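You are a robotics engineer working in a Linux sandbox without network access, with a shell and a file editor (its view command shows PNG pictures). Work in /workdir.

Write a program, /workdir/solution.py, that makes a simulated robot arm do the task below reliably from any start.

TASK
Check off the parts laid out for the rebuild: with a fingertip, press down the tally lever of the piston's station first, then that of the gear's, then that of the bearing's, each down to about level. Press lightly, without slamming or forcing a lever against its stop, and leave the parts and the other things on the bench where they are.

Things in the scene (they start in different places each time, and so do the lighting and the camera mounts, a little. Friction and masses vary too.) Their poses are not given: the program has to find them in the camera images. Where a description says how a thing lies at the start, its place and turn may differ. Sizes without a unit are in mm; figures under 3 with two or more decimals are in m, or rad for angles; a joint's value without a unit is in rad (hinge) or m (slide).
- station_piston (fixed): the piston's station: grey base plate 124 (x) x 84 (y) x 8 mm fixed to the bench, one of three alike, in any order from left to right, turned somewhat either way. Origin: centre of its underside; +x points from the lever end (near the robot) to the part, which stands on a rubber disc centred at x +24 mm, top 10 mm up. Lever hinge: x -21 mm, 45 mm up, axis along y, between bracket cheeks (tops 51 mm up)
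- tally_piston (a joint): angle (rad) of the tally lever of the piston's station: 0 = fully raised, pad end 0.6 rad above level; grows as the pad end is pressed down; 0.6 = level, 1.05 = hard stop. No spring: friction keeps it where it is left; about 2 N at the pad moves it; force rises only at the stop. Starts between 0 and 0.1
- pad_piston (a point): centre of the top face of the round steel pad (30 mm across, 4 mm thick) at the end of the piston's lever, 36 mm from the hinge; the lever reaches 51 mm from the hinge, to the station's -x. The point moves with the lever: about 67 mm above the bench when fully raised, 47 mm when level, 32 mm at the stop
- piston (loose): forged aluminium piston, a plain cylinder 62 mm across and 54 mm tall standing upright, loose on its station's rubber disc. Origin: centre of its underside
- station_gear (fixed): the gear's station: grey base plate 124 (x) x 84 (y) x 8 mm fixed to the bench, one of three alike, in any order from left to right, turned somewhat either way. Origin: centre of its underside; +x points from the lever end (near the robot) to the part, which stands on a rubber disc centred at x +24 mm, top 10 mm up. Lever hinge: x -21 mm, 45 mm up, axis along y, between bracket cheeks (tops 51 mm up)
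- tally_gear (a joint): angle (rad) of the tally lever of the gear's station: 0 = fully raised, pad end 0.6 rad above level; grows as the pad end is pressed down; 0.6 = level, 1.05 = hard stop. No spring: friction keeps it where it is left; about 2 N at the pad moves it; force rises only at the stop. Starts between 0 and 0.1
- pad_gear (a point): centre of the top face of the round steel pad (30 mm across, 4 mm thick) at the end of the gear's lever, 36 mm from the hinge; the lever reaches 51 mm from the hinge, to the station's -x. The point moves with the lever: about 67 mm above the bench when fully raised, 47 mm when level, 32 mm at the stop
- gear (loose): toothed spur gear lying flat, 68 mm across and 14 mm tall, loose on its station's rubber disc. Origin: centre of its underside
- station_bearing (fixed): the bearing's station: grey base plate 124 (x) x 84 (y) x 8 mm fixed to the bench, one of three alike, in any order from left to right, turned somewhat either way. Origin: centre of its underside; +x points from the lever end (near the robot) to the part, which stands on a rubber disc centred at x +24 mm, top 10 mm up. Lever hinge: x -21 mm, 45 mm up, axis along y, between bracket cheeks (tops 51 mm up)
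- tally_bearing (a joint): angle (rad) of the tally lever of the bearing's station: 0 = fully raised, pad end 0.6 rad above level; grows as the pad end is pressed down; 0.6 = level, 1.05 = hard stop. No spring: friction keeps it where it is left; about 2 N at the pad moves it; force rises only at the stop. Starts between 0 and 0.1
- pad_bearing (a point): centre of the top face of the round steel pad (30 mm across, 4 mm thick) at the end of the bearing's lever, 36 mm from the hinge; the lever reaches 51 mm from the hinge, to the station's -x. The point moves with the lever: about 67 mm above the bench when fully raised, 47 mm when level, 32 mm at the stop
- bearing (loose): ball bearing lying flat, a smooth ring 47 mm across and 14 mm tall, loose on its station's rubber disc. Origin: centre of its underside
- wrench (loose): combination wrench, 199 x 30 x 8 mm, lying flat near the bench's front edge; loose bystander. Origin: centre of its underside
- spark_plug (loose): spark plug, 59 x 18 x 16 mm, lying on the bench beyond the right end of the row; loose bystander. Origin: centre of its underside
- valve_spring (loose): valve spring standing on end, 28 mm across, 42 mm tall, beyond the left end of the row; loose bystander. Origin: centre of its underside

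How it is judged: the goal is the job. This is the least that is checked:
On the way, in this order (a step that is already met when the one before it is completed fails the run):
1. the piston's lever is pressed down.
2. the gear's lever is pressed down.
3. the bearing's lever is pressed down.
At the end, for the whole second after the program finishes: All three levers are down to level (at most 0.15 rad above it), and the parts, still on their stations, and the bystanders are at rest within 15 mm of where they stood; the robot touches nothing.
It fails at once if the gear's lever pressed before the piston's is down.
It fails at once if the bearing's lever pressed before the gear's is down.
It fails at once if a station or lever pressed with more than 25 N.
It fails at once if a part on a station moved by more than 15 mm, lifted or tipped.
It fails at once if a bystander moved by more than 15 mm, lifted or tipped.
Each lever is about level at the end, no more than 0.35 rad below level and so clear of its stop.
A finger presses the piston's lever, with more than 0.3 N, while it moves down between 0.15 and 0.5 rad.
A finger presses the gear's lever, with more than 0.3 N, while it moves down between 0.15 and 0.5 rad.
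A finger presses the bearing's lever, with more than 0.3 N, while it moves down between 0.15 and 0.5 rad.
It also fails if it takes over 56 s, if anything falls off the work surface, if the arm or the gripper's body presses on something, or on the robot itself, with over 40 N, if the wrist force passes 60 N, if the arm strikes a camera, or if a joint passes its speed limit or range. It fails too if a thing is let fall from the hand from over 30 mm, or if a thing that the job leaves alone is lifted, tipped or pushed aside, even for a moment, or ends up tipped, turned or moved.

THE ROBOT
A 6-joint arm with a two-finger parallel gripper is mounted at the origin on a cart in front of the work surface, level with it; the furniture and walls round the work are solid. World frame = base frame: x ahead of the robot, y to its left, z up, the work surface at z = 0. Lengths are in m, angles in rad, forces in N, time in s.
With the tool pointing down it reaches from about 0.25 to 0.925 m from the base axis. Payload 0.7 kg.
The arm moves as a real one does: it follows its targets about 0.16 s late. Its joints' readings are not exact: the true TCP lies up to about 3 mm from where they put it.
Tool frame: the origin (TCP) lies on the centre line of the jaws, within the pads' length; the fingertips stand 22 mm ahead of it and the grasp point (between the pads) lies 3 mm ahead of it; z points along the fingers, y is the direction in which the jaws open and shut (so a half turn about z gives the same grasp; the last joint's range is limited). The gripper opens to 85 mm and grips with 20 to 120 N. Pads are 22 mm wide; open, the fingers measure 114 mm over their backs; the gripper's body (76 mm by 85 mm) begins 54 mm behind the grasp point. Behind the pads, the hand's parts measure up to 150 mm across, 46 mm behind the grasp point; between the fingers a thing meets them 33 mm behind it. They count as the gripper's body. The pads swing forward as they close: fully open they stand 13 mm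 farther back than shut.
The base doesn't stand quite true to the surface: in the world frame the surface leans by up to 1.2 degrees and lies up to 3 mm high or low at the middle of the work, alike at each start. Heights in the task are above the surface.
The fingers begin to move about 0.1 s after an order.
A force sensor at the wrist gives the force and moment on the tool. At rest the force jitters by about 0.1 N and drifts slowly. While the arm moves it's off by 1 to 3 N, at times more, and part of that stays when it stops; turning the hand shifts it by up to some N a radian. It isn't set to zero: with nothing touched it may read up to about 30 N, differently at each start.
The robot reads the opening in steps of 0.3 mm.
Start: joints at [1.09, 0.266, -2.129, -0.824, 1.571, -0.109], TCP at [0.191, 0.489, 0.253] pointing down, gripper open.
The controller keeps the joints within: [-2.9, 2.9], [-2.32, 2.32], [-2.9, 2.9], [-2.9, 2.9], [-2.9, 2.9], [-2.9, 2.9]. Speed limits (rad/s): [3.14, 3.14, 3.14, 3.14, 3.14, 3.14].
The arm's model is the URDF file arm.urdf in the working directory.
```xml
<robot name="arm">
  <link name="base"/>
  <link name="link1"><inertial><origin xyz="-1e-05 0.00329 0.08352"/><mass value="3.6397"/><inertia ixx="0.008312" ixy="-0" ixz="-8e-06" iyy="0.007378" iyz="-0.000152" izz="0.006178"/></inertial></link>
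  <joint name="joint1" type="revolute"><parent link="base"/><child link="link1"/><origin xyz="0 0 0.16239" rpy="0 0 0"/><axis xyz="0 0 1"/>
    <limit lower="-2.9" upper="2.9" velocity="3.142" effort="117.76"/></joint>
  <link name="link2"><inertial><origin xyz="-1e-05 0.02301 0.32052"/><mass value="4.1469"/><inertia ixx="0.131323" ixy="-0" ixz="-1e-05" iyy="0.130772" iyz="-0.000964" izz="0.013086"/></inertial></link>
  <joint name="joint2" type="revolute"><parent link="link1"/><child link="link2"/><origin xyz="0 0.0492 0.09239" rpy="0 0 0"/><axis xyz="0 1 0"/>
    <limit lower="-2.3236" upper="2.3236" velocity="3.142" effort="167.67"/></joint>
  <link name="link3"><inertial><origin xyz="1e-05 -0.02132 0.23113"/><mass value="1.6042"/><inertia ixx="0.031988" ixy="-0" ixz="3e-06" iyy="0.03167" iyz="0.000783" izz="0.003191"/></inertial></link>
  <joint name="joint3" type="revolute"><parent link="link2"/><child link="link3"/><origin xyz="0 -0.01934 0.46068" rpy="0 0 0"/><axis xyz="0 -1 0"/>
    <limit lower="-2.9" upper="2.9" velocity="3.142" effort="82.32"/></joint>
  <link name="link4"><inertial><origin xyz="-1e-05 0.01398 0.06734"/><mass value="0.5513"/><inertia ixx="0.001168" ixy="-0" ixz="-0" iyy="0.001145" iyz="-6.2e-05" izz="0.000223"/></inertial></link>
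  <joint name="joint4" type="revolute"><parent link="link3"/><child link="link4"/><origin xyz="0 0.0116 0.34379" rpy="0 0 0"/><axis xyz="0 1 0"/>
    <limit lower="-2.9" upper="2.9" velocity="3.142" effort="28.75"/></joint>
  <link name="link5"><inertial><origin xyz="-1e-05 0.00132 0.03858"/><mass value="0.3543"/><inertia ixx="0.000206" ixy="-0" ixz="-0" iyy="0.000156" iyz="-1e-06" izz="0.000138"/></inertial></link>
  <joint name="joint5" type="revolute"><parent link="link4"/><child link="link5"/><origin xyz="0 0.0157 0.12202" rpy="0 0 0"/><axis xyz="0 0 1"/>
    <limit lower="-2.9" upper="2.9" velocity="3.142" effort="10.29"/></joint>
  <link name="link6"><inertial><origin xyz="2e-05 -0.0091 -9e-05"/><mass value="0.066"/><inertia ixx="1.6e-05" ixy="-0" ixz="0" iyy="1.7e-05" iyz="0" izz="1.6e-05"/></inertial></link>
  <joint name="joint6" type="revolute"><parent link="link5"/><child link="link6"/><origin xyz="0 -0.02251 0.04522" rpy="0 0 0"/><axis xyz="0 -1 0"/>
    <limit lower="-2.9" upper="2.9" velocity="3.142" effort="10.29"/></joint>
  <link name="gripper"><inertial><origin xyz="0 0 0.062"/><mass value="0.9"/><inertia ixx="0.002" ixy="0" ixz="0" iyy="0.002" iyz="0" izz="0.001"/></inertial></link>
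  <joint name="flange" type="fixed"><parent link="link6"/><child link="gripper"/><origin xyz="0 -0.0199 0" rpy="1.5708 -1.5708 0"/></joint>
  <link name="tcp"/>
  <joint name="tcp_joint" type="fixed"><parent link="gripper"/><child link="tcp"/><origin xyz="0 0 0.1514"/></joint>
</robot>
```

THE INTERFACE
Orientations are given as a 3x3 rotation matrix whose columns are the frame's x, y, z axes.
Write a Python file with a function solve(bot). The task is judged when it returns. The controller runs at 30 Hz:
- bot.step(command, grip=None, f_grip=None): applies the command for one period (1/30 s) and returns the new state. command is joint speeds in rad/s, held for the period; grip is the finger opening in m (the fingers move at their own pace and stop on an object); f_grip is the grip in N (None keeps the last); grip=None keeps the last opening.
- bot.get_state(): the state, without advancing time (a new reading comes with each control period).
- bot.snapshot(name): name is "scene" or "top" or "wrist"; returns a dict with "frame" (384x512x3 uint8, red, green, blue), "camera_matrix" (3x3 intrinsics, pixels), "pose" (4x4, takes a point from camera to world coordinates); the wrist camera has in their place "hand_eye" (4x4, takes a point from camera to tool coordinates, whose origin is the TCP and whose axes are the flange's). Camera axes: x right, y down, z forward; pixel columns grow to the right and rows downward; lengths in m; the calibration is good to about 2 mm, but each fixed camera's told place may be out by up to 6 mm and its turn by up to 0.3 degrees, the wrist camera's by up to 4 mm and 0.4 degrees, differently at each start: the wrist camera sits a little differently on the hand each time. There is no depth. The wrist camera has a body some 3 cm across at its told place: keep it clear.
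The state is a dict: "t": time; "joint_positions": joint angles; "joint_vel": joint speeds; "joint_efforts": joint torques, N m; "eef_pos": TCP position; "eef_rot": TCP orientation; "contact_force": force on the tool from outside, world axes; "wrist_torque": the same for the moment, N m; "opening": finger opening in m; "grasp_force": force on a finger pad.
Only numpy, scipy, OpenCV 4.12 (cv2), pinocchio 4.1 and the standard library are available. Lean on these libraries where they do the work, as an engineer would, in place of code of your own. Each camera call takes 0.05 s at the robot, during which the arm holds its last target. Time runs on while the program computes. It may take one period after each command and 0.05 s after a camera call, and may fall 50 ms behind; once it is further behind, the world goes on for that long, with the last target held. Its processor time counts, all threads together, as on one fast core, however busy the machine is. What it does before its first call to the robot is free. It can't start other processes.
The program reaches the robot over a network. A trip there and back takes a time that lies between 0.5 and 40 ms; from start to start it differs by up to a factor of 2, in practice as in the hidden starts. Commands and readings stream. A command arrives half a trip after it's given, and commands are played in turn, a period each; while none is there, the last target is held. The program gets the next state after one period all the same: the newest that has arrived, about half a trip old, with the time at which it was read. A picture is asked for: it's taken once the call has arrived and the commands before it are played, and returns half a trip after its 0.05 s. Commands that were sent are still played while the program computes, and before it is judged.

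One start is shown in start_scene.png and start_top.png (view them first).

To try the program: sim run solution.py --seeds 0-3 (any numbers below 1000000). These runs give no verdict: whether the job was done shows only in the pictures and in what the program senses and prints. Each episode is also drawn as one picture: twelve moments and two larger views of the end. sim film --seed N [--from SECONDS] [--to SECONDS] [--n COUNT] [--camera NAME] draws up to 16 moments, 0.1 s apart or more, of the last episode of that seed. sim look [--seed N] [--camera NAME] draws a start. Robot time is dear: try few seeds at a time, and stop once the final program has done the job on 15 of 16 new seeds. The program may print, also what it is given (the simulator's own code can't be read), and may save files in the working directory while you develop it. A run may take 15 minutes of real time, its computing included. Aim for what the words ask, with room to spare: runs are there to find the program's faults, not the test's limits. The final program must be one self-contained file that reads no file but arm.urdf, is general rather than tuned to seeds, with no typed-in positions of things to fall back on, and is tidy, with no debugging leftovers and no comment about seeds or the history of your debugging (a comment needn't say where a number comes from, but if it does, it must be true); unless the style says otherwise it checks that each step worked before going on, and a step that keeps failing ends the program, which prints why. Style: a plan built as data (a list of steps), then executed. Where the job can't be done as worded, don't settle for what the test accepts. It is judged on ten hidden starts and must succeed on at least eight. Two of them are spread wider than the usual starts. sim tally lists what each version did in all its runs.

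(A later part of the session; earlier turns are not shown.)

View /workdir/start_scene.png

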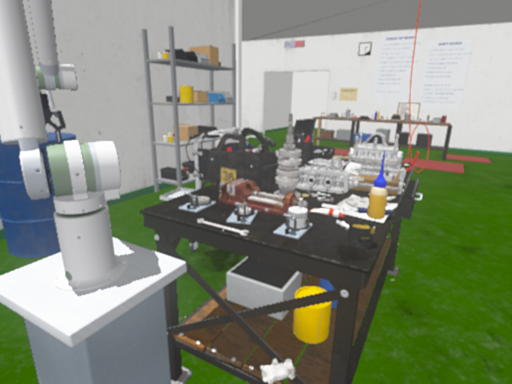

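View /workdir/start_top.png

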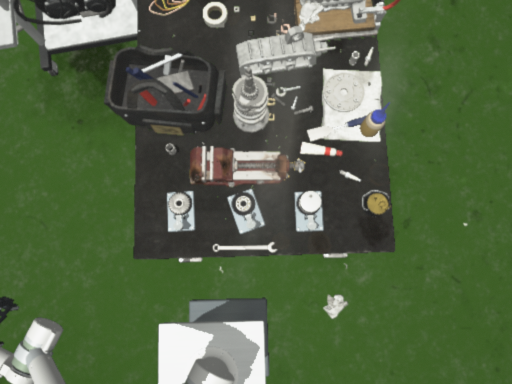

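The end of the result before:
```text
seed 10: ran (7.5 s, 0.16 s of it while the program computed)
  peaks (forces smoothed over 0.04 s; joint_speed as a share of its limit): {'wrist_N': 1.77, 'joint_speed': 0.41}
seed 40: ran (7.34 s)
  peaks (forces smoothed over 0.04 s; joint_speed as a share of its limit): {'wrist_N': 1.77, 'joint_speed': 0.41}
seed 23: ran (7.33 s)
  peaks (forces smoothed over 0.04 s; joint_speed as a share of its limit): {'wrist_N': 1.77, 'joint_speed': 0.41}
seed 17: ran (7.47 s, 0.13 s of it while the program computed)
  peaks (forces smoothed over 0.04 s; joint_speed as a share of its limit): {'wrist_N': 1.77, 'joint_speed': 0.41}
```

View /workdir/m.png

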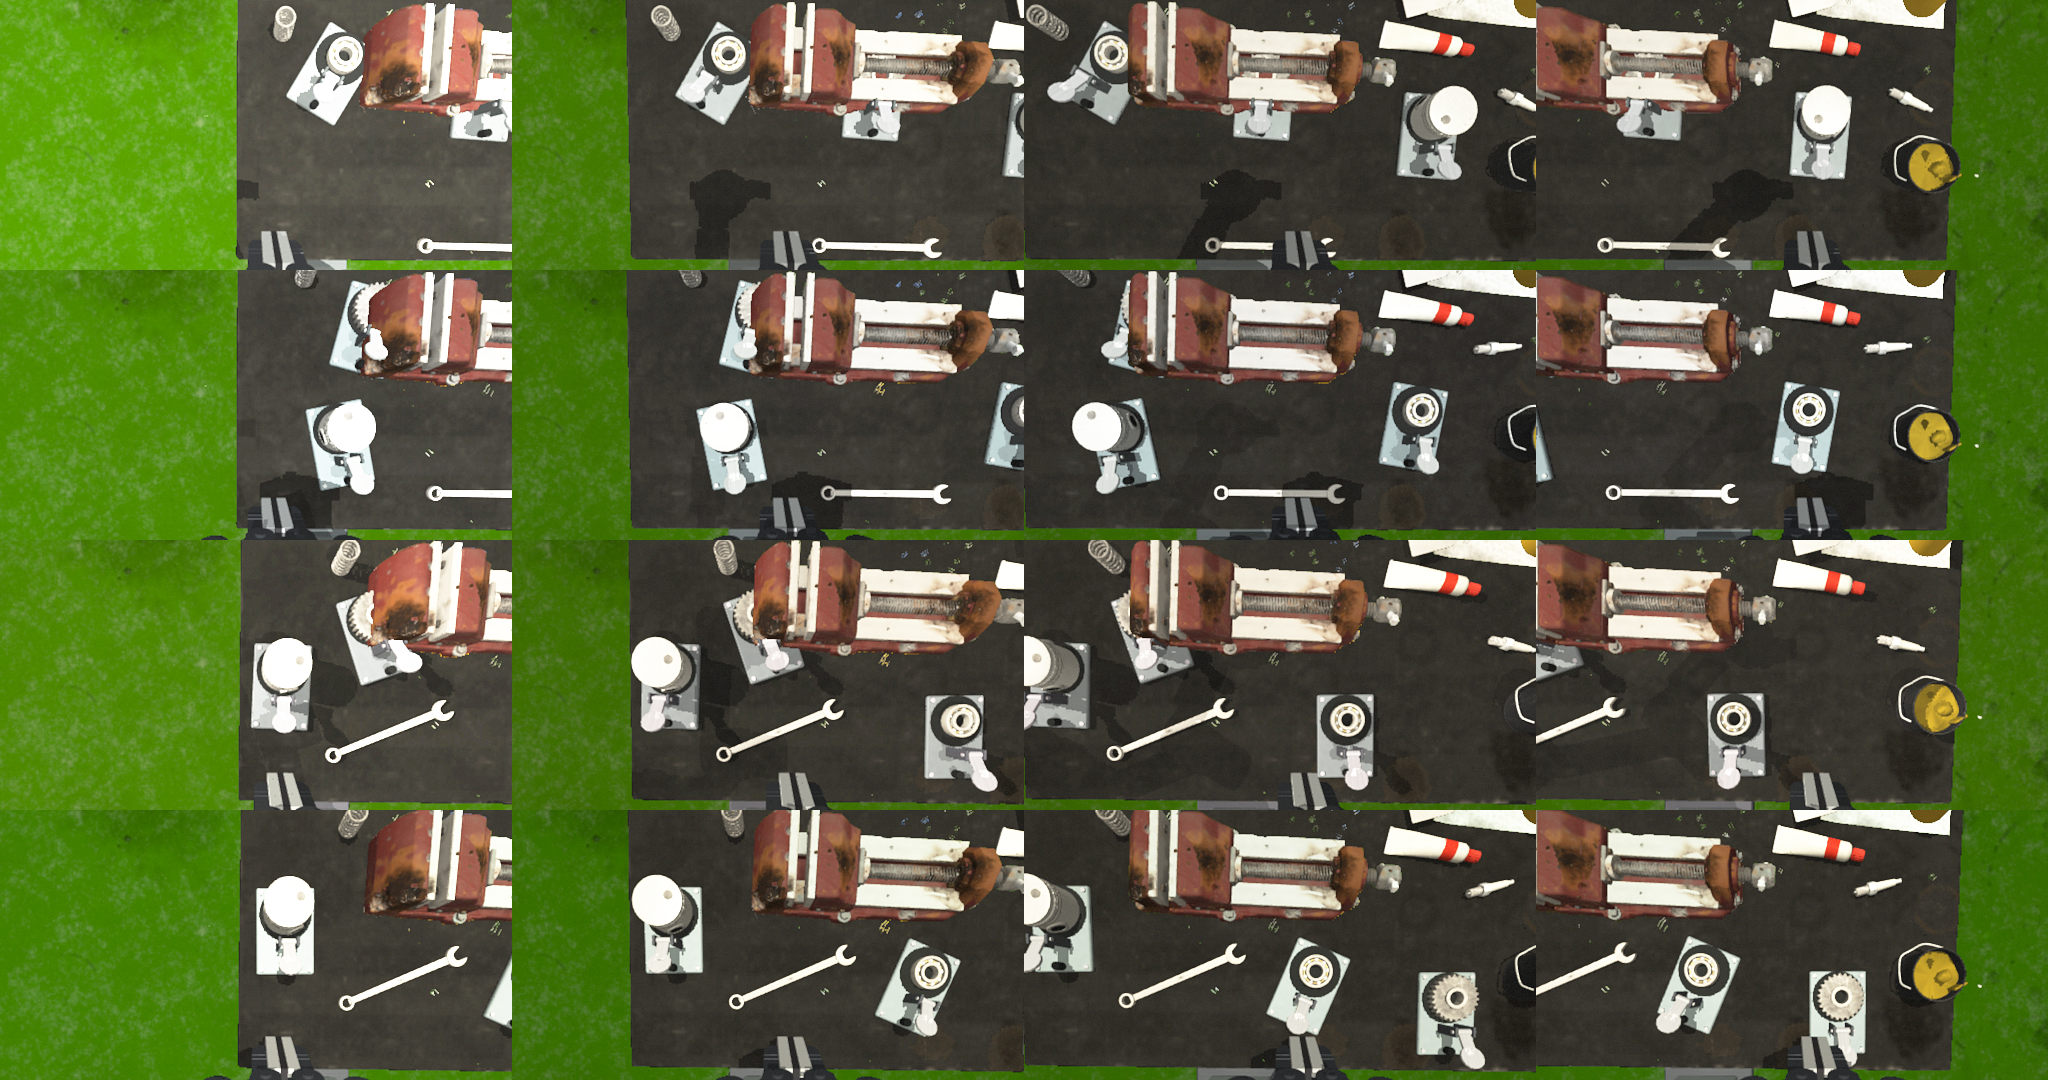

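```bash
cd /workdir; cat > vis.py <<'E'
from dataclasses import dataclass, replace
from itertools import permutations

import cv2
import numpy as np
import pinocchio as pin
from scipy.optimize import least_squares

# Station geometry, in the station's frame.
PLATE_HALF = np.array([0.062, 0.042])
PLATE_TOP = 0.008
DISC_X, DISC_RADIUS, DISC_TOP = 0.024, 0.039, 0.010
HINGE = np.array([-0.021, 0.0, 0.045])
PAD_ARM, PAD_RADIUS, PAD_THICKNESS = 0.036, 0.015, 0.004
RAISED, LEVEL, STOP = 0.05, 0.6, 1.05
FINGERTIP = 0.022
UP = np.array([0.0, 0.0, 1.0])
SEARCH_X, SEARCH_Y, SEARCH_YAW = (0.30, 0.82), (-0.62, 0.38), 0.9


def turn(yaw=0.0, pitch=0.0):
    return pin.rpy.rpyToMatrix(0.0, float(pitch), float(yaw))


@dataclass
class Outline:
    """Points on the top edge of a solid, their outward normals, and the way down its wall."""
    points: np.ndarray
    normals: np.ndarray
    wall: np.ndarray

    def moved(self, rotation, shift):
        return Outline(self.points @ rotation.T + shift, self.normals @ rotation.T, rotation @ self.wall)


def circle(x, z, radius, depth, count, span=np.pi):
    """A level circle, or its arc within `span` of the -x direction."""
    a = np.pi + span * (2 * (np.arange(count) + 0.5) / count - 1)
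    normals = np.c_[np.cos(a), np.sin(a), np.zeros(count)]
    return Outline([x, 0, z] + radius * normals, normals, -depth * UP)


def plate_outline(spacing=0.005):
    points, normals = [], []
    for axis in (0, 1):
        reach = PLATE_HALF[1 - axis] - spacing
        for sign in (-1, 1):
            for along in np.linspace(-reach, reach, int(2 * reach / spacing) + 1):
                normal = sign * np.eye(3)[axis]
                points.append(PLATE_HALF[axis] * normal + along * np.eye(3)[1 - axis] + PLATE_TOP * UP)
                normals.append(normal)
    return Outline(np.array(points), np.array(normals), -PLATE_TOP * UP)


PLATE = plate_outline()
DISC = circle(DISC_X, DISC_TOP, DISC_RADIUS, 0.0, 32)
PAD = circle(-PAD_ARM, PAD_THICKNESS / 2, PAD_RADIUS, PAD_THICKNESS, 36, span=2.4)


def pad_outline(angle):
    return PAD.moved(turn(pitch=LEVEL - angle), HINGE)


@dataclass
class Station:
    origin: np.ndarray
    yaw: float
    angle: float = RAISED

    def to_world(self, point):
        return self.origin + turn(self.yaw) @ point

    def place(self, outline):
        return outline.moved(turn(self.yaw), self.origin)

    def outlines(self):
        """Plate, disc and pad in the world, each with its contrast: +1 if brighter than its surroundings."""
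        return [(self.place(PLATE), 1), (self.place(DISC), -1), (self.place(pad_outline(self.angle)), 1)]


class View:
    """A wrist camera picture, and where it was taken from."""

    def __init__(self, shot, state):
        tool = pin.SE3(state["eef_rot"], state["eef_pos"]).homogeneous
        pose = tool @ shot["hand_eye"]
        self.centre = pose[:3, 3]
        self.matrix = shot["camera_matrix"] @ np.linalg.inv(pose)[:3]
        # Steel and the plates are bright in blue, the bench and painted things are not.
        # The logarithm gives an edge about the same step in light and in shadow.
        self.image = np.log(shot["frame"][..., 2].astype(np.float32) + 25)
        self.fingertip = self.project(tool[:3, 3] + FINGERTIP * tool[:3, 2])

    def project(self, points):
        h = points @ self.matrix[:, :3].T + self.matrix[:, 3]
        return h[..., :2] / h[..., 2:]

    def sees(self, pixels):
        """Inside the picture and clear of the wedge that the shut gripper covers."""
        u, v = pixels[..., 0], pixels[..., 1]
        gripper = self.fingertip[1] - 15 + 0.5 * np.maximum(0, np.abs(u - self.fingertip[0]) - 45)
        rows, columns = self.image.shape
        return (u > 3) & (u < columns - 4) & (v > 3) & (v < np.minimum(rows - 4, gripper))

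    def sample(self, pixels):
        return cv2.remap(self.image, pixels.astype(np.float32), None, cv2.INTER_LINEAR,
                         borderMode=cv2.BORDER_REPLICATE)

    def silhouette(self, outline):
        """The outline as seen from here: the wall's foot where the wall faces the camera."""
        facing = np.sum((self.centre - outline.points) * outline.normals, axis=1) > 0
        return outline.points + np.outer(facing, outline.wall)

    def edges(self, outline, contrast, reach):
        """Search `reach` pixels either side of an outline: edge pixels, their normals, strengths (0..1), visibility."""
        points = self.silhouette(outline)
        pixels = self.project(points)
        tangent = self.project(points + 1e-3 * np.cross(...)) - pixels
E
python - <<'E'
s=open('/workdir/vis.py').read()
s=s[:s.index("        tangent = self.project(points + 1e-3 * np.cross(...))")]
s=s.replace('''    """Points on the top edge of a solid, their outward normals, and the way down its wall."""
    points: np.ndarray
    normals: np.ndarray
    wall: np.ndarray
''','''    """Points on the top edge of a solid, their outward normals, and the way down its wall."""
    points: np.ndarray
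    normals: np.ndarray
    wall: np.ndarray
''').replace("DISC_RADIUS, 0.0, 32","DISC_RADIUS, DISC_TOP - PLATE_TOP, 32")
s+='''        along = np.cross(outline.normals, outline.wall)
        tangents = self.project(points + 0.1 * along) - pixels
        normals = np.c_[tangents[:, 1], -tangents[:, 0]] / np.linalg.norm(tangents, axis=1)[:, None]
        offsets = np.arange(-reach - 1, reach + 1.01, 0.25)
        profile = self.sample(pixels[:, None] + offsets[:, None] * normals[:, None])
        step = contrast * (profile[:, :-8] - profile[:, 8:])
        offsets = offsets[4:-4]
        best = np.argmax(step * (1 - 0.5 * (offsets / reach) ** 2), axis=1)
        strength = np.clip(step[np.arange(len(best)), best] / 0.5, 0, 1)
        seen = self.sees(pixels)
        return pixels + offsets[best, None] * normals, normals, strength * seen, seen


def edge_maps(views, height, xs, ys, bins):
    """Edge strength per direction, on a level plane, averaged over the views."""
    grid = np.stack([*np.meshgrid(xs, ys, indexing="ij"), np.full((len(xs), len(ys)), height)], axis=-1)
    total = np.zeros((bins, len(xs), len(ys)), np.float32)
    count = np.zeros(total.shape[1:], np.float32)
    for view in views:
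        pixels = view.project(grid)
        plan, seen = view.sample(pixels), view.sees(pixels)
        gx, gy = (-cv2.Sobel(plan, cv2.CV_32F, *order, scale=0.25) for order in ((0, 1), (1, 0)))
        size, direction = cv2.cartToPolar(gx, gy)
        strength = np.clip((size - 0.15) / 0.5, 0, 1) * seen
        for k in range(bins):
            match = np.clip((np.cos(direction - 2 * np.pi * k / bins) - 0.85) / 0.1, 0, 1)
            total[k] += cv2.dilate((strength * match).astype(np.float32), np.ones((3, 3)))
        count += seen
    return total / np.maximum(count, 2)


def candidates(views, number=8, cell=0.0025, bins=24):
    """The best matches of the station's outlines over all places and turns."""
    xs, ys = np.arange(*SEARCH_X, cell), np.arange(*SEARCH_Y, cell)
    plate_maps = edge_maps(views, PLATE_TOP, xs, ys, bins)
    pad_maps = edge_maps(views, pad_outline(RAISED).points[:, 2].mean(), xs, ys, bins)
    rim = int(np.linalg.norm(PLATE_HALF) / cell) + 2
    rows, columns = len(xs) - 2 * rim, len(ys) - 2 * rim
    yaws = np.arange(-SEARCH_YAW, SEARCH_YAW + 0.01, 0.06)
    scores = np.zeros((len(yaws), rows, columns), np.float32)
    for score, yaw in zip(scores, yaws):
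        for (outline, contrast), maps in zip(Station(np.zeros(3), yaw).outlines(), (plate_maps, plate_maps, pad_maps)):
            cells = np.rint(outline.points[:, :2] / cell).astype(int) + rim
            nx, ny = contrast * outline.normals[:, :2].T
            for (i, j), k in zip(cells, np.rint(np.arctan2(ny, nx) * bins / (2 * np.pi)).astype(int)):
                score += maps[k % bins, i:i + rows, j:j + columns]
    best, best_yaw = scores.max(axis=0), scores.argmax(axis=0)
    found = []
    for _ in range(number):
        _, top, _, (j, i) = cv2.minMaxLoc(best)
        found.append(Station(np.array([xs[i + rim], ys[j + rim], 0.0]), yaws[best_yaw[i, j]]))
        found[-1].top=top
        cv2.circle(best, (j, i), int(0.02 / cell), 0, -1)
    return found


def refine(station, views, reaches, slack):
    """Fit place, turn and lever angle to the edges; `slack` is how far each is expected to move."""
    def unpack(p):
        return Station(p[:3].copy(), p[3], p[4])

    start = p = np.r_[station.origin, station.yaw, station.angle]
    for reach in reaches:
        matches = [[view.edges(*outline, reach) for outline in unpack(p).outlines()] for view in views]

        def residuals(p):
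            outlines = unpack(p).outlines()
            gaps = [strength * np.sum((view.project(view.silhouette(outline)) - pixels) * normals, axis=1)
                    for view, found in zip(views, matches)
                    for (outline, _), (pixels, normals, strength, _) in zip(outlines, found)]
            gaps = np.concatenate(gaps)
            scale = reach / 4
            return np.r_[scale * np.sign(gaps) * np.sqrt(np.log1p((gaps / scale) ** 2)), (p - start) / slack]

        p = least_squares(residuals, p, x_scale=[0.001, 0.001, 0.001, 0.02, 0.03], max_nfev=4).x
    return unpack(p)


def support(outline, contrast, views, reach=1.0):
    """The share of an outline in view that lies on an edge."""
    found = [view.edges(outline, contrast, reach)[2:] for view in views]
    return sum(s.sum() for s, _ in found) / max(sum(seen.sum() for _, seen in found), len(outline.points))
'''
open('/workdir/vis.py','w').write(s)
E
cat > t1.py <<'E'
from vis import *
import pickle,glob,time
def load(f): 
    o=pickle.load(open(f,'rb'))[0]
    vs=[]
    for n,sh,st in o:
        if n=='wrist': v=View(sh,st); v.frame=sh['frame']; vs.append(v)
    return vs
def crop(v,s,k=4,w=60):
    c=np.rint(v.project(s.to_world(np.array([-.01,0,.025])))).astype(int)
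    im=cv2.getRectSubPix(v.frame[...,::-1].copy(),(2*w+1,2*w+1),tuple(map(float,c)))
    im=cv2.resize(im,None,fx=k,fy=k,interpolation=cv2.INTER_CUBIC)
    for o,_ in s.outlines():
        for p in v.project(v.silhouette(o)):
            q=(p-c+w+.5)*k-.5
            cv2.circle(im,tuple(np.rint(q).astype(int).tolist()),1,(0,0,255),-1)
    return im
if __name__=='__main__':
  ims=[]
  for f in sorted(glob.glob('data/[vp]*.pkl')):
    vs=load(f); t=time.process_time(); cs=candidates(vs); t1=time.process_time(); print(f,round(t1-t,2))
    res=[]
    for c in cs:
        s=refine(c,vs,(5,3,2),np.array([.01,.01,.003,.2,.01]))
        sp=[support(*o,vs) for o in s.outlines()]
        print('  ',round(c.top),c.origin.round(3),round(c.yaw,2),'->',s.origin.round(4),round(s.yaw,2),round(s.angle,2),np.round(sp,2))
        res.append((sum(sp),s))
    print(time.process_time()-t1)
    for _,s in res[:3]:
        v=min(vs,key=lambda v:np.linalg.norm(v.centre-s.origin)); ims.append(crop(v,s,3,55))
  cv2.imwrite('m.png',np.vstack([np.hstack(ims[i:i+6]) for i in range(0,18,6)]))
E
python t1.py
```

View /workdir/m.png

```text
data/p17992222138.pkl 0.58
   130 [ 0.515 -0.375  0.   ] 0.06 -> [ 0.5134 -0.3729  0.0033] 0.07 0.05 [0.12 0.32 0.14]
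   99 [0.57  0.122 0.   ] -0.6 -> [0.5682 0.1191 0.0027] -0.58 0.05 [0.18 0.33 0.07]
   83 [ 0.548 -0.123  0.   ] -0.6 -> [ 0.5478 -0.1237 -0.0006] -0.61 0.05 [0.17 0.22 0.12]
   55 [ 0.54 -0.37  0.  ] 0.06 -> [ 0.5398 -0.3703 -0.0033] 0.1 0.05 [0.16 0.29 0.24]
   54 [ 0.513 -0.395  0.   ] -0.36 -> [ 5.148e-01 -3.948e-01  5.000e-04] -0.35 0.05 [0.09 0.26 0.1 ]
   54 [ 0.558 -0.105  0.   ] -0.24 -> [ 0.5607 -0.105  -0.0016] -0.21 0.06 [0.17 0.24 0.08]
   53 [ 0.51  -0.355  0.   ] 0.48 -> [ 0.5104 -0.3545  0.0047] 0.49 0.05 [0.12 0.23 0.11]
   53 [ 0.495 -0.378  0.   ] 0.18 -> [ 4.956e-01 -3.750e-01  2.000e-04] 0.16 0.05 [0.19 0.35 0.11]
0.9127500369999999
data/p17992222140.pkl 0.53
   125 [ 0.48 -0.33  0.  ] -0.0 -> [ 0.4786 -0.3285 -0.0019] 0.05 0.05 [0.13 0.45 0.09]
   108 [ 0.493 -0.145  0.   ] -0.36 -> [ 4.91e-01 -1.48e-01 -2.00e-04] -0.41 0.05 [0.11 0.33 0.12]
   95 [0.568 0.027 0.   ] 0.06 -> [ 0.5684  0.0288 -0.0026] 0.08 0.05 [0.08 0.22 0.13]
   54 [ 0.47  -0.348  0.   ] -0.36 -> [ 0.4722 -0.3477 -0.0037] -0.35 0.05 [0.13 0.19 0.08]
   53 [0.59  0.027 0.   ] 0.12 -> [ 0.589   0.0277 -0.0018] 0.13 0.05 [0.07 0.42 0.11]
   52 [ 0.503 -0.33   0.   ] -0.12 -> [ 0.5046 -0.3313 -0.0018] -0.13 0.05 [0.09 0.22 0.3 ]
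   52 [ 0.408 -0.323  0.   ] -0.18 -> [ 0.4079 -0.3211 -0.001 ] -0.14 0.05 [0.15 0.28 0.3 ]
   51 [0.46 0.29 0.  ] -0.66 -> [0.4607 0.2872 0.0039] -0.67 0.05 [0.3  0.3  0.45]
0.750904179
data/v_10.pkl 0.38
   100 [0.623 0.1   0.   ] -0.54 -> [ 0.622   0.1048 -0.0033] -0.51 0.05 [0.15 0.34 0.08]
   100 [ 0.533 -0.37   0.   ] -0.06 -> [ 0.537  -0.3688 -0.0015] -0.06 0.05 [0.18 0.33 0.13]
   66 [ 0.585 -0.128  0.   ] -0.12 -> [ 0.5877 -0.1261  0.0023] -0.1 0.05 [0.26 0.3  0.26]
   62 [0.59 0.3  0.  ] -0.48 -> [0.5881 0.2988 0.0022] -0.49 0.05 [0.34 0.33 0.26]
   60 [0.575 0.285 0.   ] -0.9 -> [0.5727 0.2871 0.0015] -0.9 0.05 [0.28 0.34 0.39]
   58 [0.503 0.282 0.   ] -0.48 -> [ 5.015e-01  2.846e-01 -2.000e-04] -0.44 0.05 [0.31 0.32 0.38]
   57 [0.475 0.295 0.   ] -0.42 -> [0.4738 0.2943 0.0027] -0.47 0.05 [0.34 0.41 0.33]
   56 [0.545 0.297 0.   ] 0.42 -> [0.5461 0.2978 0.0015] 0.38 0.05 [0.34 0.38 0.39]
0.294252599
data/v_17.pkl 0.39
   125 [ 0.473 -0.193  0.   ] -0.42 -> [ 4.687e-01 -1.943e-01  4.000e-04] -0.41 0.05 [0.16 0.32 0.21]
   99 [0.555 0.17  0.   ] -0.0 -> [ 0.5558  0.17   -0.0013] -0.06 0.05 [0.07 0.21 0.17]
   98 [ 0.433 -0.4    0.   ] -0.0 -> [ 4.288e-01 -4.026e-01 -2.000e-04] -0.06 0.05 [0.21 0.51 0.16]
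   58 [ 0.493 -0.2    0.   ] -0.48 -> [ 0.4925 -0.2016 -0.005 ] -0.46 0.05 [0.13 0.35 0.25]
   57 [0.555 0.195 0.   ] -0.0 -> [0.5523 0.1989 0.0013] -0.06 0.05 [0.19 0.31 0.24]
   55 [ 0.41 -0.4   0.  ] -0.0 -> [ 0.4088 -0.4011 -0.0023] -0.05 0.05 [0.17 0.29 0.26]
   55 [0.593 0.297 0.   ] -0.48 -> [ 5.928e-01  2.964e-01 -2.000e-04] -0.47 0.05 [0.27 0.29 0.27]
   55 [0.578 0.282 0.   ] -0.9 -> [0.5765 0.2826 0.0022] -0.89 0.05 [0.26 0.32 0.29]
0.3559871450000003
data/v_23.pkl 0.3
   129 [ 0.443 -0.248  0.   ] 0.06 -> [ 0.441  -0.2449  0.0018] 0.14 0.05 [0.22 0.4  0.16]
   101 [0.518 0.175 0.   ] -0.06 -> [0.5199 0.1708 0.002 ] -0.18 0.05 [0.13 0.47 0.1 ]
   91 [0.59  0.037 0.   ] 0.36 -> [0.5892 0.0385 0.0012] 0.38 0.05 [0.13 0.27 0.13]
   59 [0.59  0.297 0.   ] -0.48 -> [0.5873 0.2958 0.0037] -0.5 0.05 [0.34 0.31 0.25]
   56 [0.573 0.285 0.   ] -0.9 -> [0.5714 0.2858 0.0013] -0.89 0.05 [0.28 0.32 0.41]
   55 [ 0.423 -0.245  0.   ] -0.0 -> [ 0.4239 -0.2419  0.0016] -0.01 0.05 [0.25 0.35 0.19]
   52 [0.475 0.29  0.   ] -0.78 -> [ 0.4747  0.2896 -0.002 ] -0.74 0.05 [0.3  0.3  0.39]
   52 [ 0.463 -0.25   0.   ] -0.0 -> [ 0.4649 -0.2515 -0.0021] 0.01 0.05 [0.18 0.36 0.11]
0.46886857400000004
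data/v_40.pkl 0.3
   128 [ 0.5   -0.348  0.   ] -0.18 -> [ 0.5006 -0.3475 -0.0044] -0.05 0.05 [0.16 0.38 0.15]
   110 [0.475 0.082 0.   ] 0.18 -> [0.4751 0.0792 0.0031] 0.14 0.05 [0.12 0.36 0.14]
   78 [0.643 0.047 0.   ] -0.24 -> [ 0.645   0.0501 -0.0034] -0.22 0.05 [0.16 0.28 0.19]
   56 [0.573 0.287 0.   ] -0.9 -> [0.5709 0.2874 0.0007] -0.91 0.05 [0.26 0.31 0.4 ]
   55 [0.59 0.3  0.  ] -0.48 -> [0.5883 0.2977 0.0027] -0.5 0.05 [0.32 0.31 0.26]
   55 [ 0.52 -0.35  0.  ] -0.18 -> [ 0.5191 -0.3483 -0.003 ] -0.12 0.05 [0.15 0.44 0.2 ]
   54 [0.503 0.287 0.   ] -0.66 -> [ 0.503   0.2895 -0.001 ] -0.66 0.05 [0.32 0.29 0.3 ]
   54 [0.475 0.292 0.   ] -0.78 -> [ 0.4741  0.293  -0.0015] -0.74 0.05 [0.28 0.29 0.42]
0.4246395319999996
```

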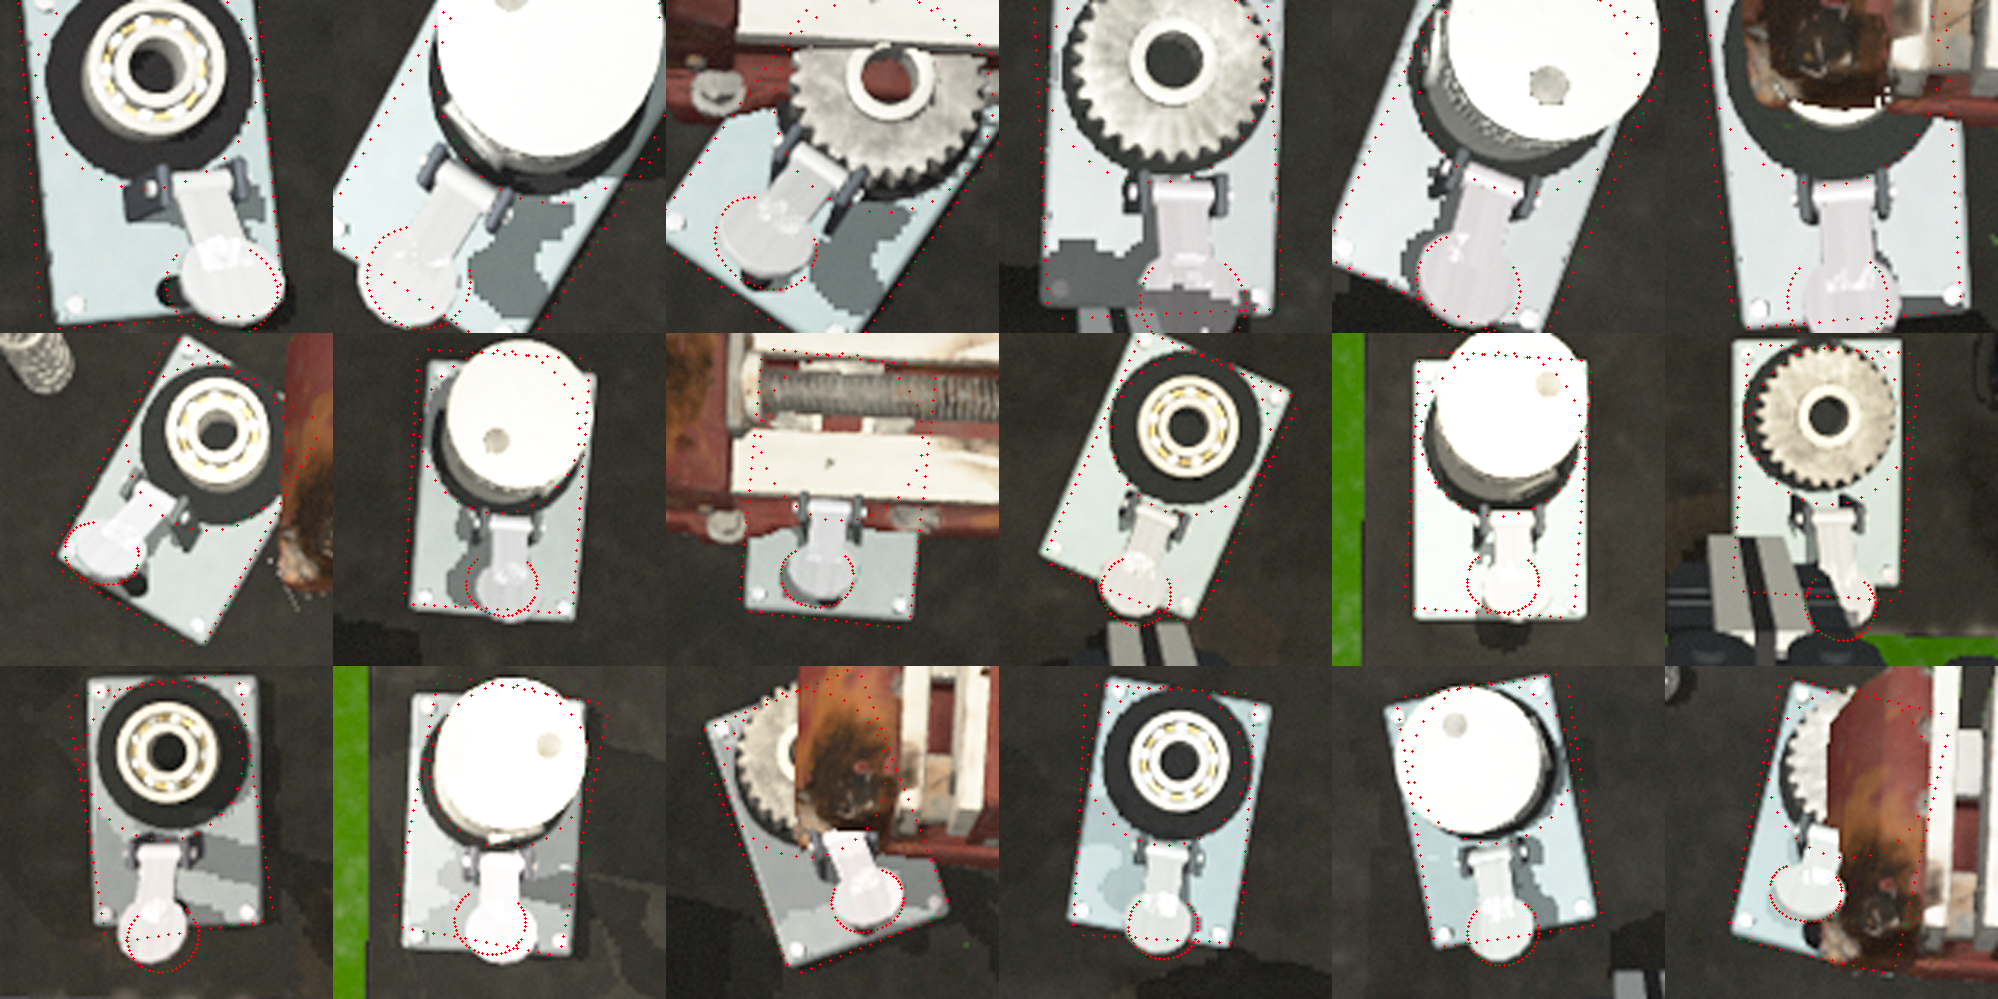

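```bash
cd /workdir; python - <<'E'
s=open('vis.py').read()
s=s.replace("np.c_[tangents[:, 1], -tangents[:, 0]]","np.c_[-tangents[:, 1], tangents[:, 0]]")
s=s.replace('''        # Steel and the plates are bright in blue, the bench and painted things are not.
        # The logarithm gives an edge about the same step in light and in shadow.
        self.image = np.log(shot["frame"][..., 2].astype(np.float32) + 25)
''','''        # Strongly coloured things are made as dark as the bench, which leaves the metal standing out.
        # The logarithm gives an edge about the same step in light and in shadow.
        _, saturation, value = cv2.split(cv2.cvtColor(shot["frame"], cv2.COLOR_RGB2HSV))
        grey = np.where(saturation > 100, np.minimum(value, 50), shot["frame"].mean(axis=2))
        self.image = np.log(grey + 25).astype(np.float32)
''')
open('vis.py','w').write(s)
E
python t1.py
```

View /workdir/m.png

```text
data/p17992222138.pkl 0.48
   129 [ 0.515 -0.375  0.   ] 0.06 -> [ 0.5149 -0.3773 -0.0023] 0.09 0.05 [0.86 0.78 0.93]
   98 [0.568 0.122 0.   ] -0.54 -> [0.5701 0.1232 0.0014] -0.55 0.05 [0.72 0.5  0.66]
   84 [ 0.55  -0.123  0.   ] -0.6 -> [ 5.510e-01 -1.224e-01 -4.000e-04] -0.59 0.04 [0.6  0.35 0.62]
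   55 [ 0.54 -0.37  0.  ] 0.06 -> [ 0.5416 -0.3743 -0.0021] 0.09 0.05 [0.49 0.14 0.33]
   54 [ 0.513 -0.395  0.   ] -0.36 -> [ 0.5132 -0.3963 -0.0016] -0.3 0.05 [0.23 0.2  0.9 ]
   53 [ 0.555 -0.103  0.   ] -0.18 -> [ 0.5573 -0.1048  0.0006] -0.21 0.03 [0.2  0.17 0.6 ]
   52 [ 0.495 -0.378  0.   ] 0.18 -> [ 0.4969 -0.3785 -0.0007] 0.11 0.05 [0.57 0.25 0.08]
   52 [ 0.51  -0.355  0.   ] 0.48 -> [ 0.5103 -0.3575 -0.0023] 0.49 0.05 [0.2  0.14 0.87]
0.9414778119999998
data/p17992222140.pkl 0.4
   124 [ 0.48 -0.33  0.  ] -0.0 -> [ 4.790e-01 -3.313e-01  2.000e-04] -0.04 0.05 [0.87 0.63 0.91]
   107 [ 0.493 -0.145  0.   ] -0.36 -> [ 0.4937 -0.1442  0.0014] -0.37 0.05 [0.76 0.51 0.82]
   95 [0.568 0.027 0.   ] 0.06 -> [0.5685 0.0246 0.0021] 0.07 0.05 [0.62 0.46 0.72]
   54 [ 0.47  -0.348  0.   ] -0.36 -> [ 0.4739 -0.3488 -0.0018] -0.38 0.04 [0.25 0.14 0.89]
   53 [0.59  0.027 0.   ] 0.12 -> [0.5908 0.0262 0.0014] 0.07 0.06 [0.44 0.24 0.29]
   52 [ 0.503 -0.33   0.   ] -0.12 -> [ 0.5027 -0.3317  0.    ] -0.07 0.06 [0.48 0.11 0.19]
   51 [ 0.475 -0.31   0.   ] 0.36 -> [ 0.4761 -0.3113 -0.0007] 0.36 0.05 [0.16 0.15 0.83]
   48 [ 0.495 -0.125  0.   ] 0.06 -> [ 0.4978 -0.1267  0.0019] -0.01 0.05 [0.2  0.07 0.77]
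0.7532096259999999
data/v_10.pkl 0.33
   100 [ 0.533 -0.37   0.   ] -0.06 -> [ 0.5329 -0.3727 -0.0031] -0.08 0.05 [0.83 0.56 0.67]
   99 [0.623 0.1   0.   ] -0.54 -> [ 0.6229  0.0996 -0.0018] -0.55 0.05 [0.72 0.59 0.66]
   66 [ 0.585 -0.128  0.   ] -0.12 -> [ 0.5879 -0.1299 -0.0018] -0.15 0.05 [0.53 0.23 0.43]
   47 [0.64 0.09 0.  ] -0.54 -> [ 0.6405  0.0887 -0.0011] -0.56 0.05 [0.39 0.13 0.36]
   47 [ 0.583 -0.108  0.   ] 0.3 -> [ 5.834e-01 -1.094e-01 -2.000e-04] 0.29 0.06 [0.27 0.25 0.48]
   47 [ 0.588 -0.373  0.   ] -0.06 -> [ 0.5886 -0.3769 -0.0032] -0.08 0.05 [0.42 0.2  0.43]
   42 [0.605 0.11  0.   ] -0.6 -> [ 0.6085  0.1083 -0.0014] -0.55 0.05 [0.49 0.25 0.18]
   42 [0.608 0.085 0.   ] -0.9 -> [ 0.6101  0.0862 -0.0036] -0.94 0.05 [0.17 0.17 0.62]
0.34659328100000053
data/v_17.pkl 0.17
   125 [ 0.473 -0.193  0.   ] -0.42 -> [ 0.4724 -0.1915  0.0022] -0.4 0.04 [0.82 0.83 0.78]
   99 [0.555 0.17  0.   ] -0.0 -> [0.5542 0.1693 0.0063] 0.0 0.05 [0.77 0.53 0.67]
   97 [ 0.433 -0.4    0.   ] -0.0 -> [ 0.4326 -0.3985  0.0027] 0.0 0.05 [0.9  0.66 0.9 ]
   58 [ 0.493 -0.2    0.   ] -0.48 -> [ 0.492  -0.1995  0.004 ] -0.41 0.05 [0.49 0.24 0.3 ]
   54 [ 0.455 -0.183  0.   ] -0.42 -> [ 0.4556 -0.1844  0.0032] -0.4 0.05 [0.58 0.3  0.1 ]
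   53 [ 0.53  -0.218  0.   ] -0.48 -> [ 0.5304 -0.2169  0.0032] -0.44 0.05 [0.4  0.25 0.48]
   52 [ 0.475 -0.173  0.   ] -0.06 -> [ 0.4772 -0.1743  0.0024] -0.05 0.05 [0.24 0.18 0.77]
   50 [0.575 0.167 0.   ] -0.0 -> [0.5681 0.1693 0.006 ] 0.0 0.05 [0.56 0.19 0.28]
0.22613534200000007
data/v_23.pkl 0.24
   128 [ 0.443 -0.248  0.   ] 0.06 -> [ 0.4429 -0.2471  0.002 ] 0.02 0.04 [0.9  0.88 0.88]
   100 [0.518 0.175 0.   ] -0.06 -> [0.5175 0.1742 0.0061] -0.05 0.05 [0.77 0.53 0.74]
   89 [0.59  0.037 0.   ] 0.36 -> [0.5912 0.0355 0.0035] 0.31 0.05 [0.61 0.38 0.7 ]
   52 [ 0.463 -0.25   0.   ] -0.0 -> [ 0.4624 -0.2468  0.0011] 0.02 0.05 [0.54 0.21 0.16]
   51 [ 0.423 -0.245  0.   ] -0.0 -> [ 0.4265 -0.2473  0.0014] 0.02 0.05 [0.71 0.3  0.12]
   50 [ 0.44  -0.228  0.   ] 0.36 -> [ 0.4396 -0.2284  0.0026] 0.4 0.05 [0.23 0.2  0.89]
   49 [0.593 0.017 0.   ] -0.06 -> [0.5923 0.0197 0.004 ] 0.01 0.05 [0.22 0.12 0.6 ]
   49 [ 0.44  -0.268  0.   ] -0.36 -> [ 0.4399 -0.2651  0.0027] -0.34 0.05 [0.23 0.23 0.84]
0.42708926199999997
data/v_40.pkl 0.16
   128 [ 0.5   -0.348  0.   ] -0.18 -> [ 0.5011 -0.3507 -0.0041] -0.18 0.04 [0.92 0.83 0.88]
   110 [0.475 0.082 0.   ] 0.18 -> [0.4756 0.0845 0.0011] 0.2 0.05 [0.81 0.53 0.88]
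   78 [0.643 0.047 0.   ] -0.24 -> [ 0.644   0.0463 -0.0024] -0.26 0.04 [0.47 0.28 0.77]
   55 [ 0.52 -0.35  0.  ] -0.18 -> [ 0.5148 -0.3527 -0.0019] -0.17 0.05 [0.57 0.23 0.19]
   50 [ 0.493 -0.368  0.   ] -0.6 -> [ 0.4952 -0.3684 -0.003 ] -0.54 0.05 [0.29 0.18 0.84]
   49 [ 0.563 -0.36   0.   ] -0.24 -> [ 0.5625 -0.3621 -0.0014] -0.23 0.06 [0.36 0.21 0.51]
   48 [0.473 0.062 0.   ] -0.24 -> [ 0.4754  0.0643 -0.0021] -0.19 0.05 [0.2  0.09 0.85]
   48 [0.465 0.1   0.   ] 0.6 -> [4.71e-01 9.80e-02 4.00e-04] 0.49 0.05 [0.32 0.13 0.87]
0.4687992300000001
```

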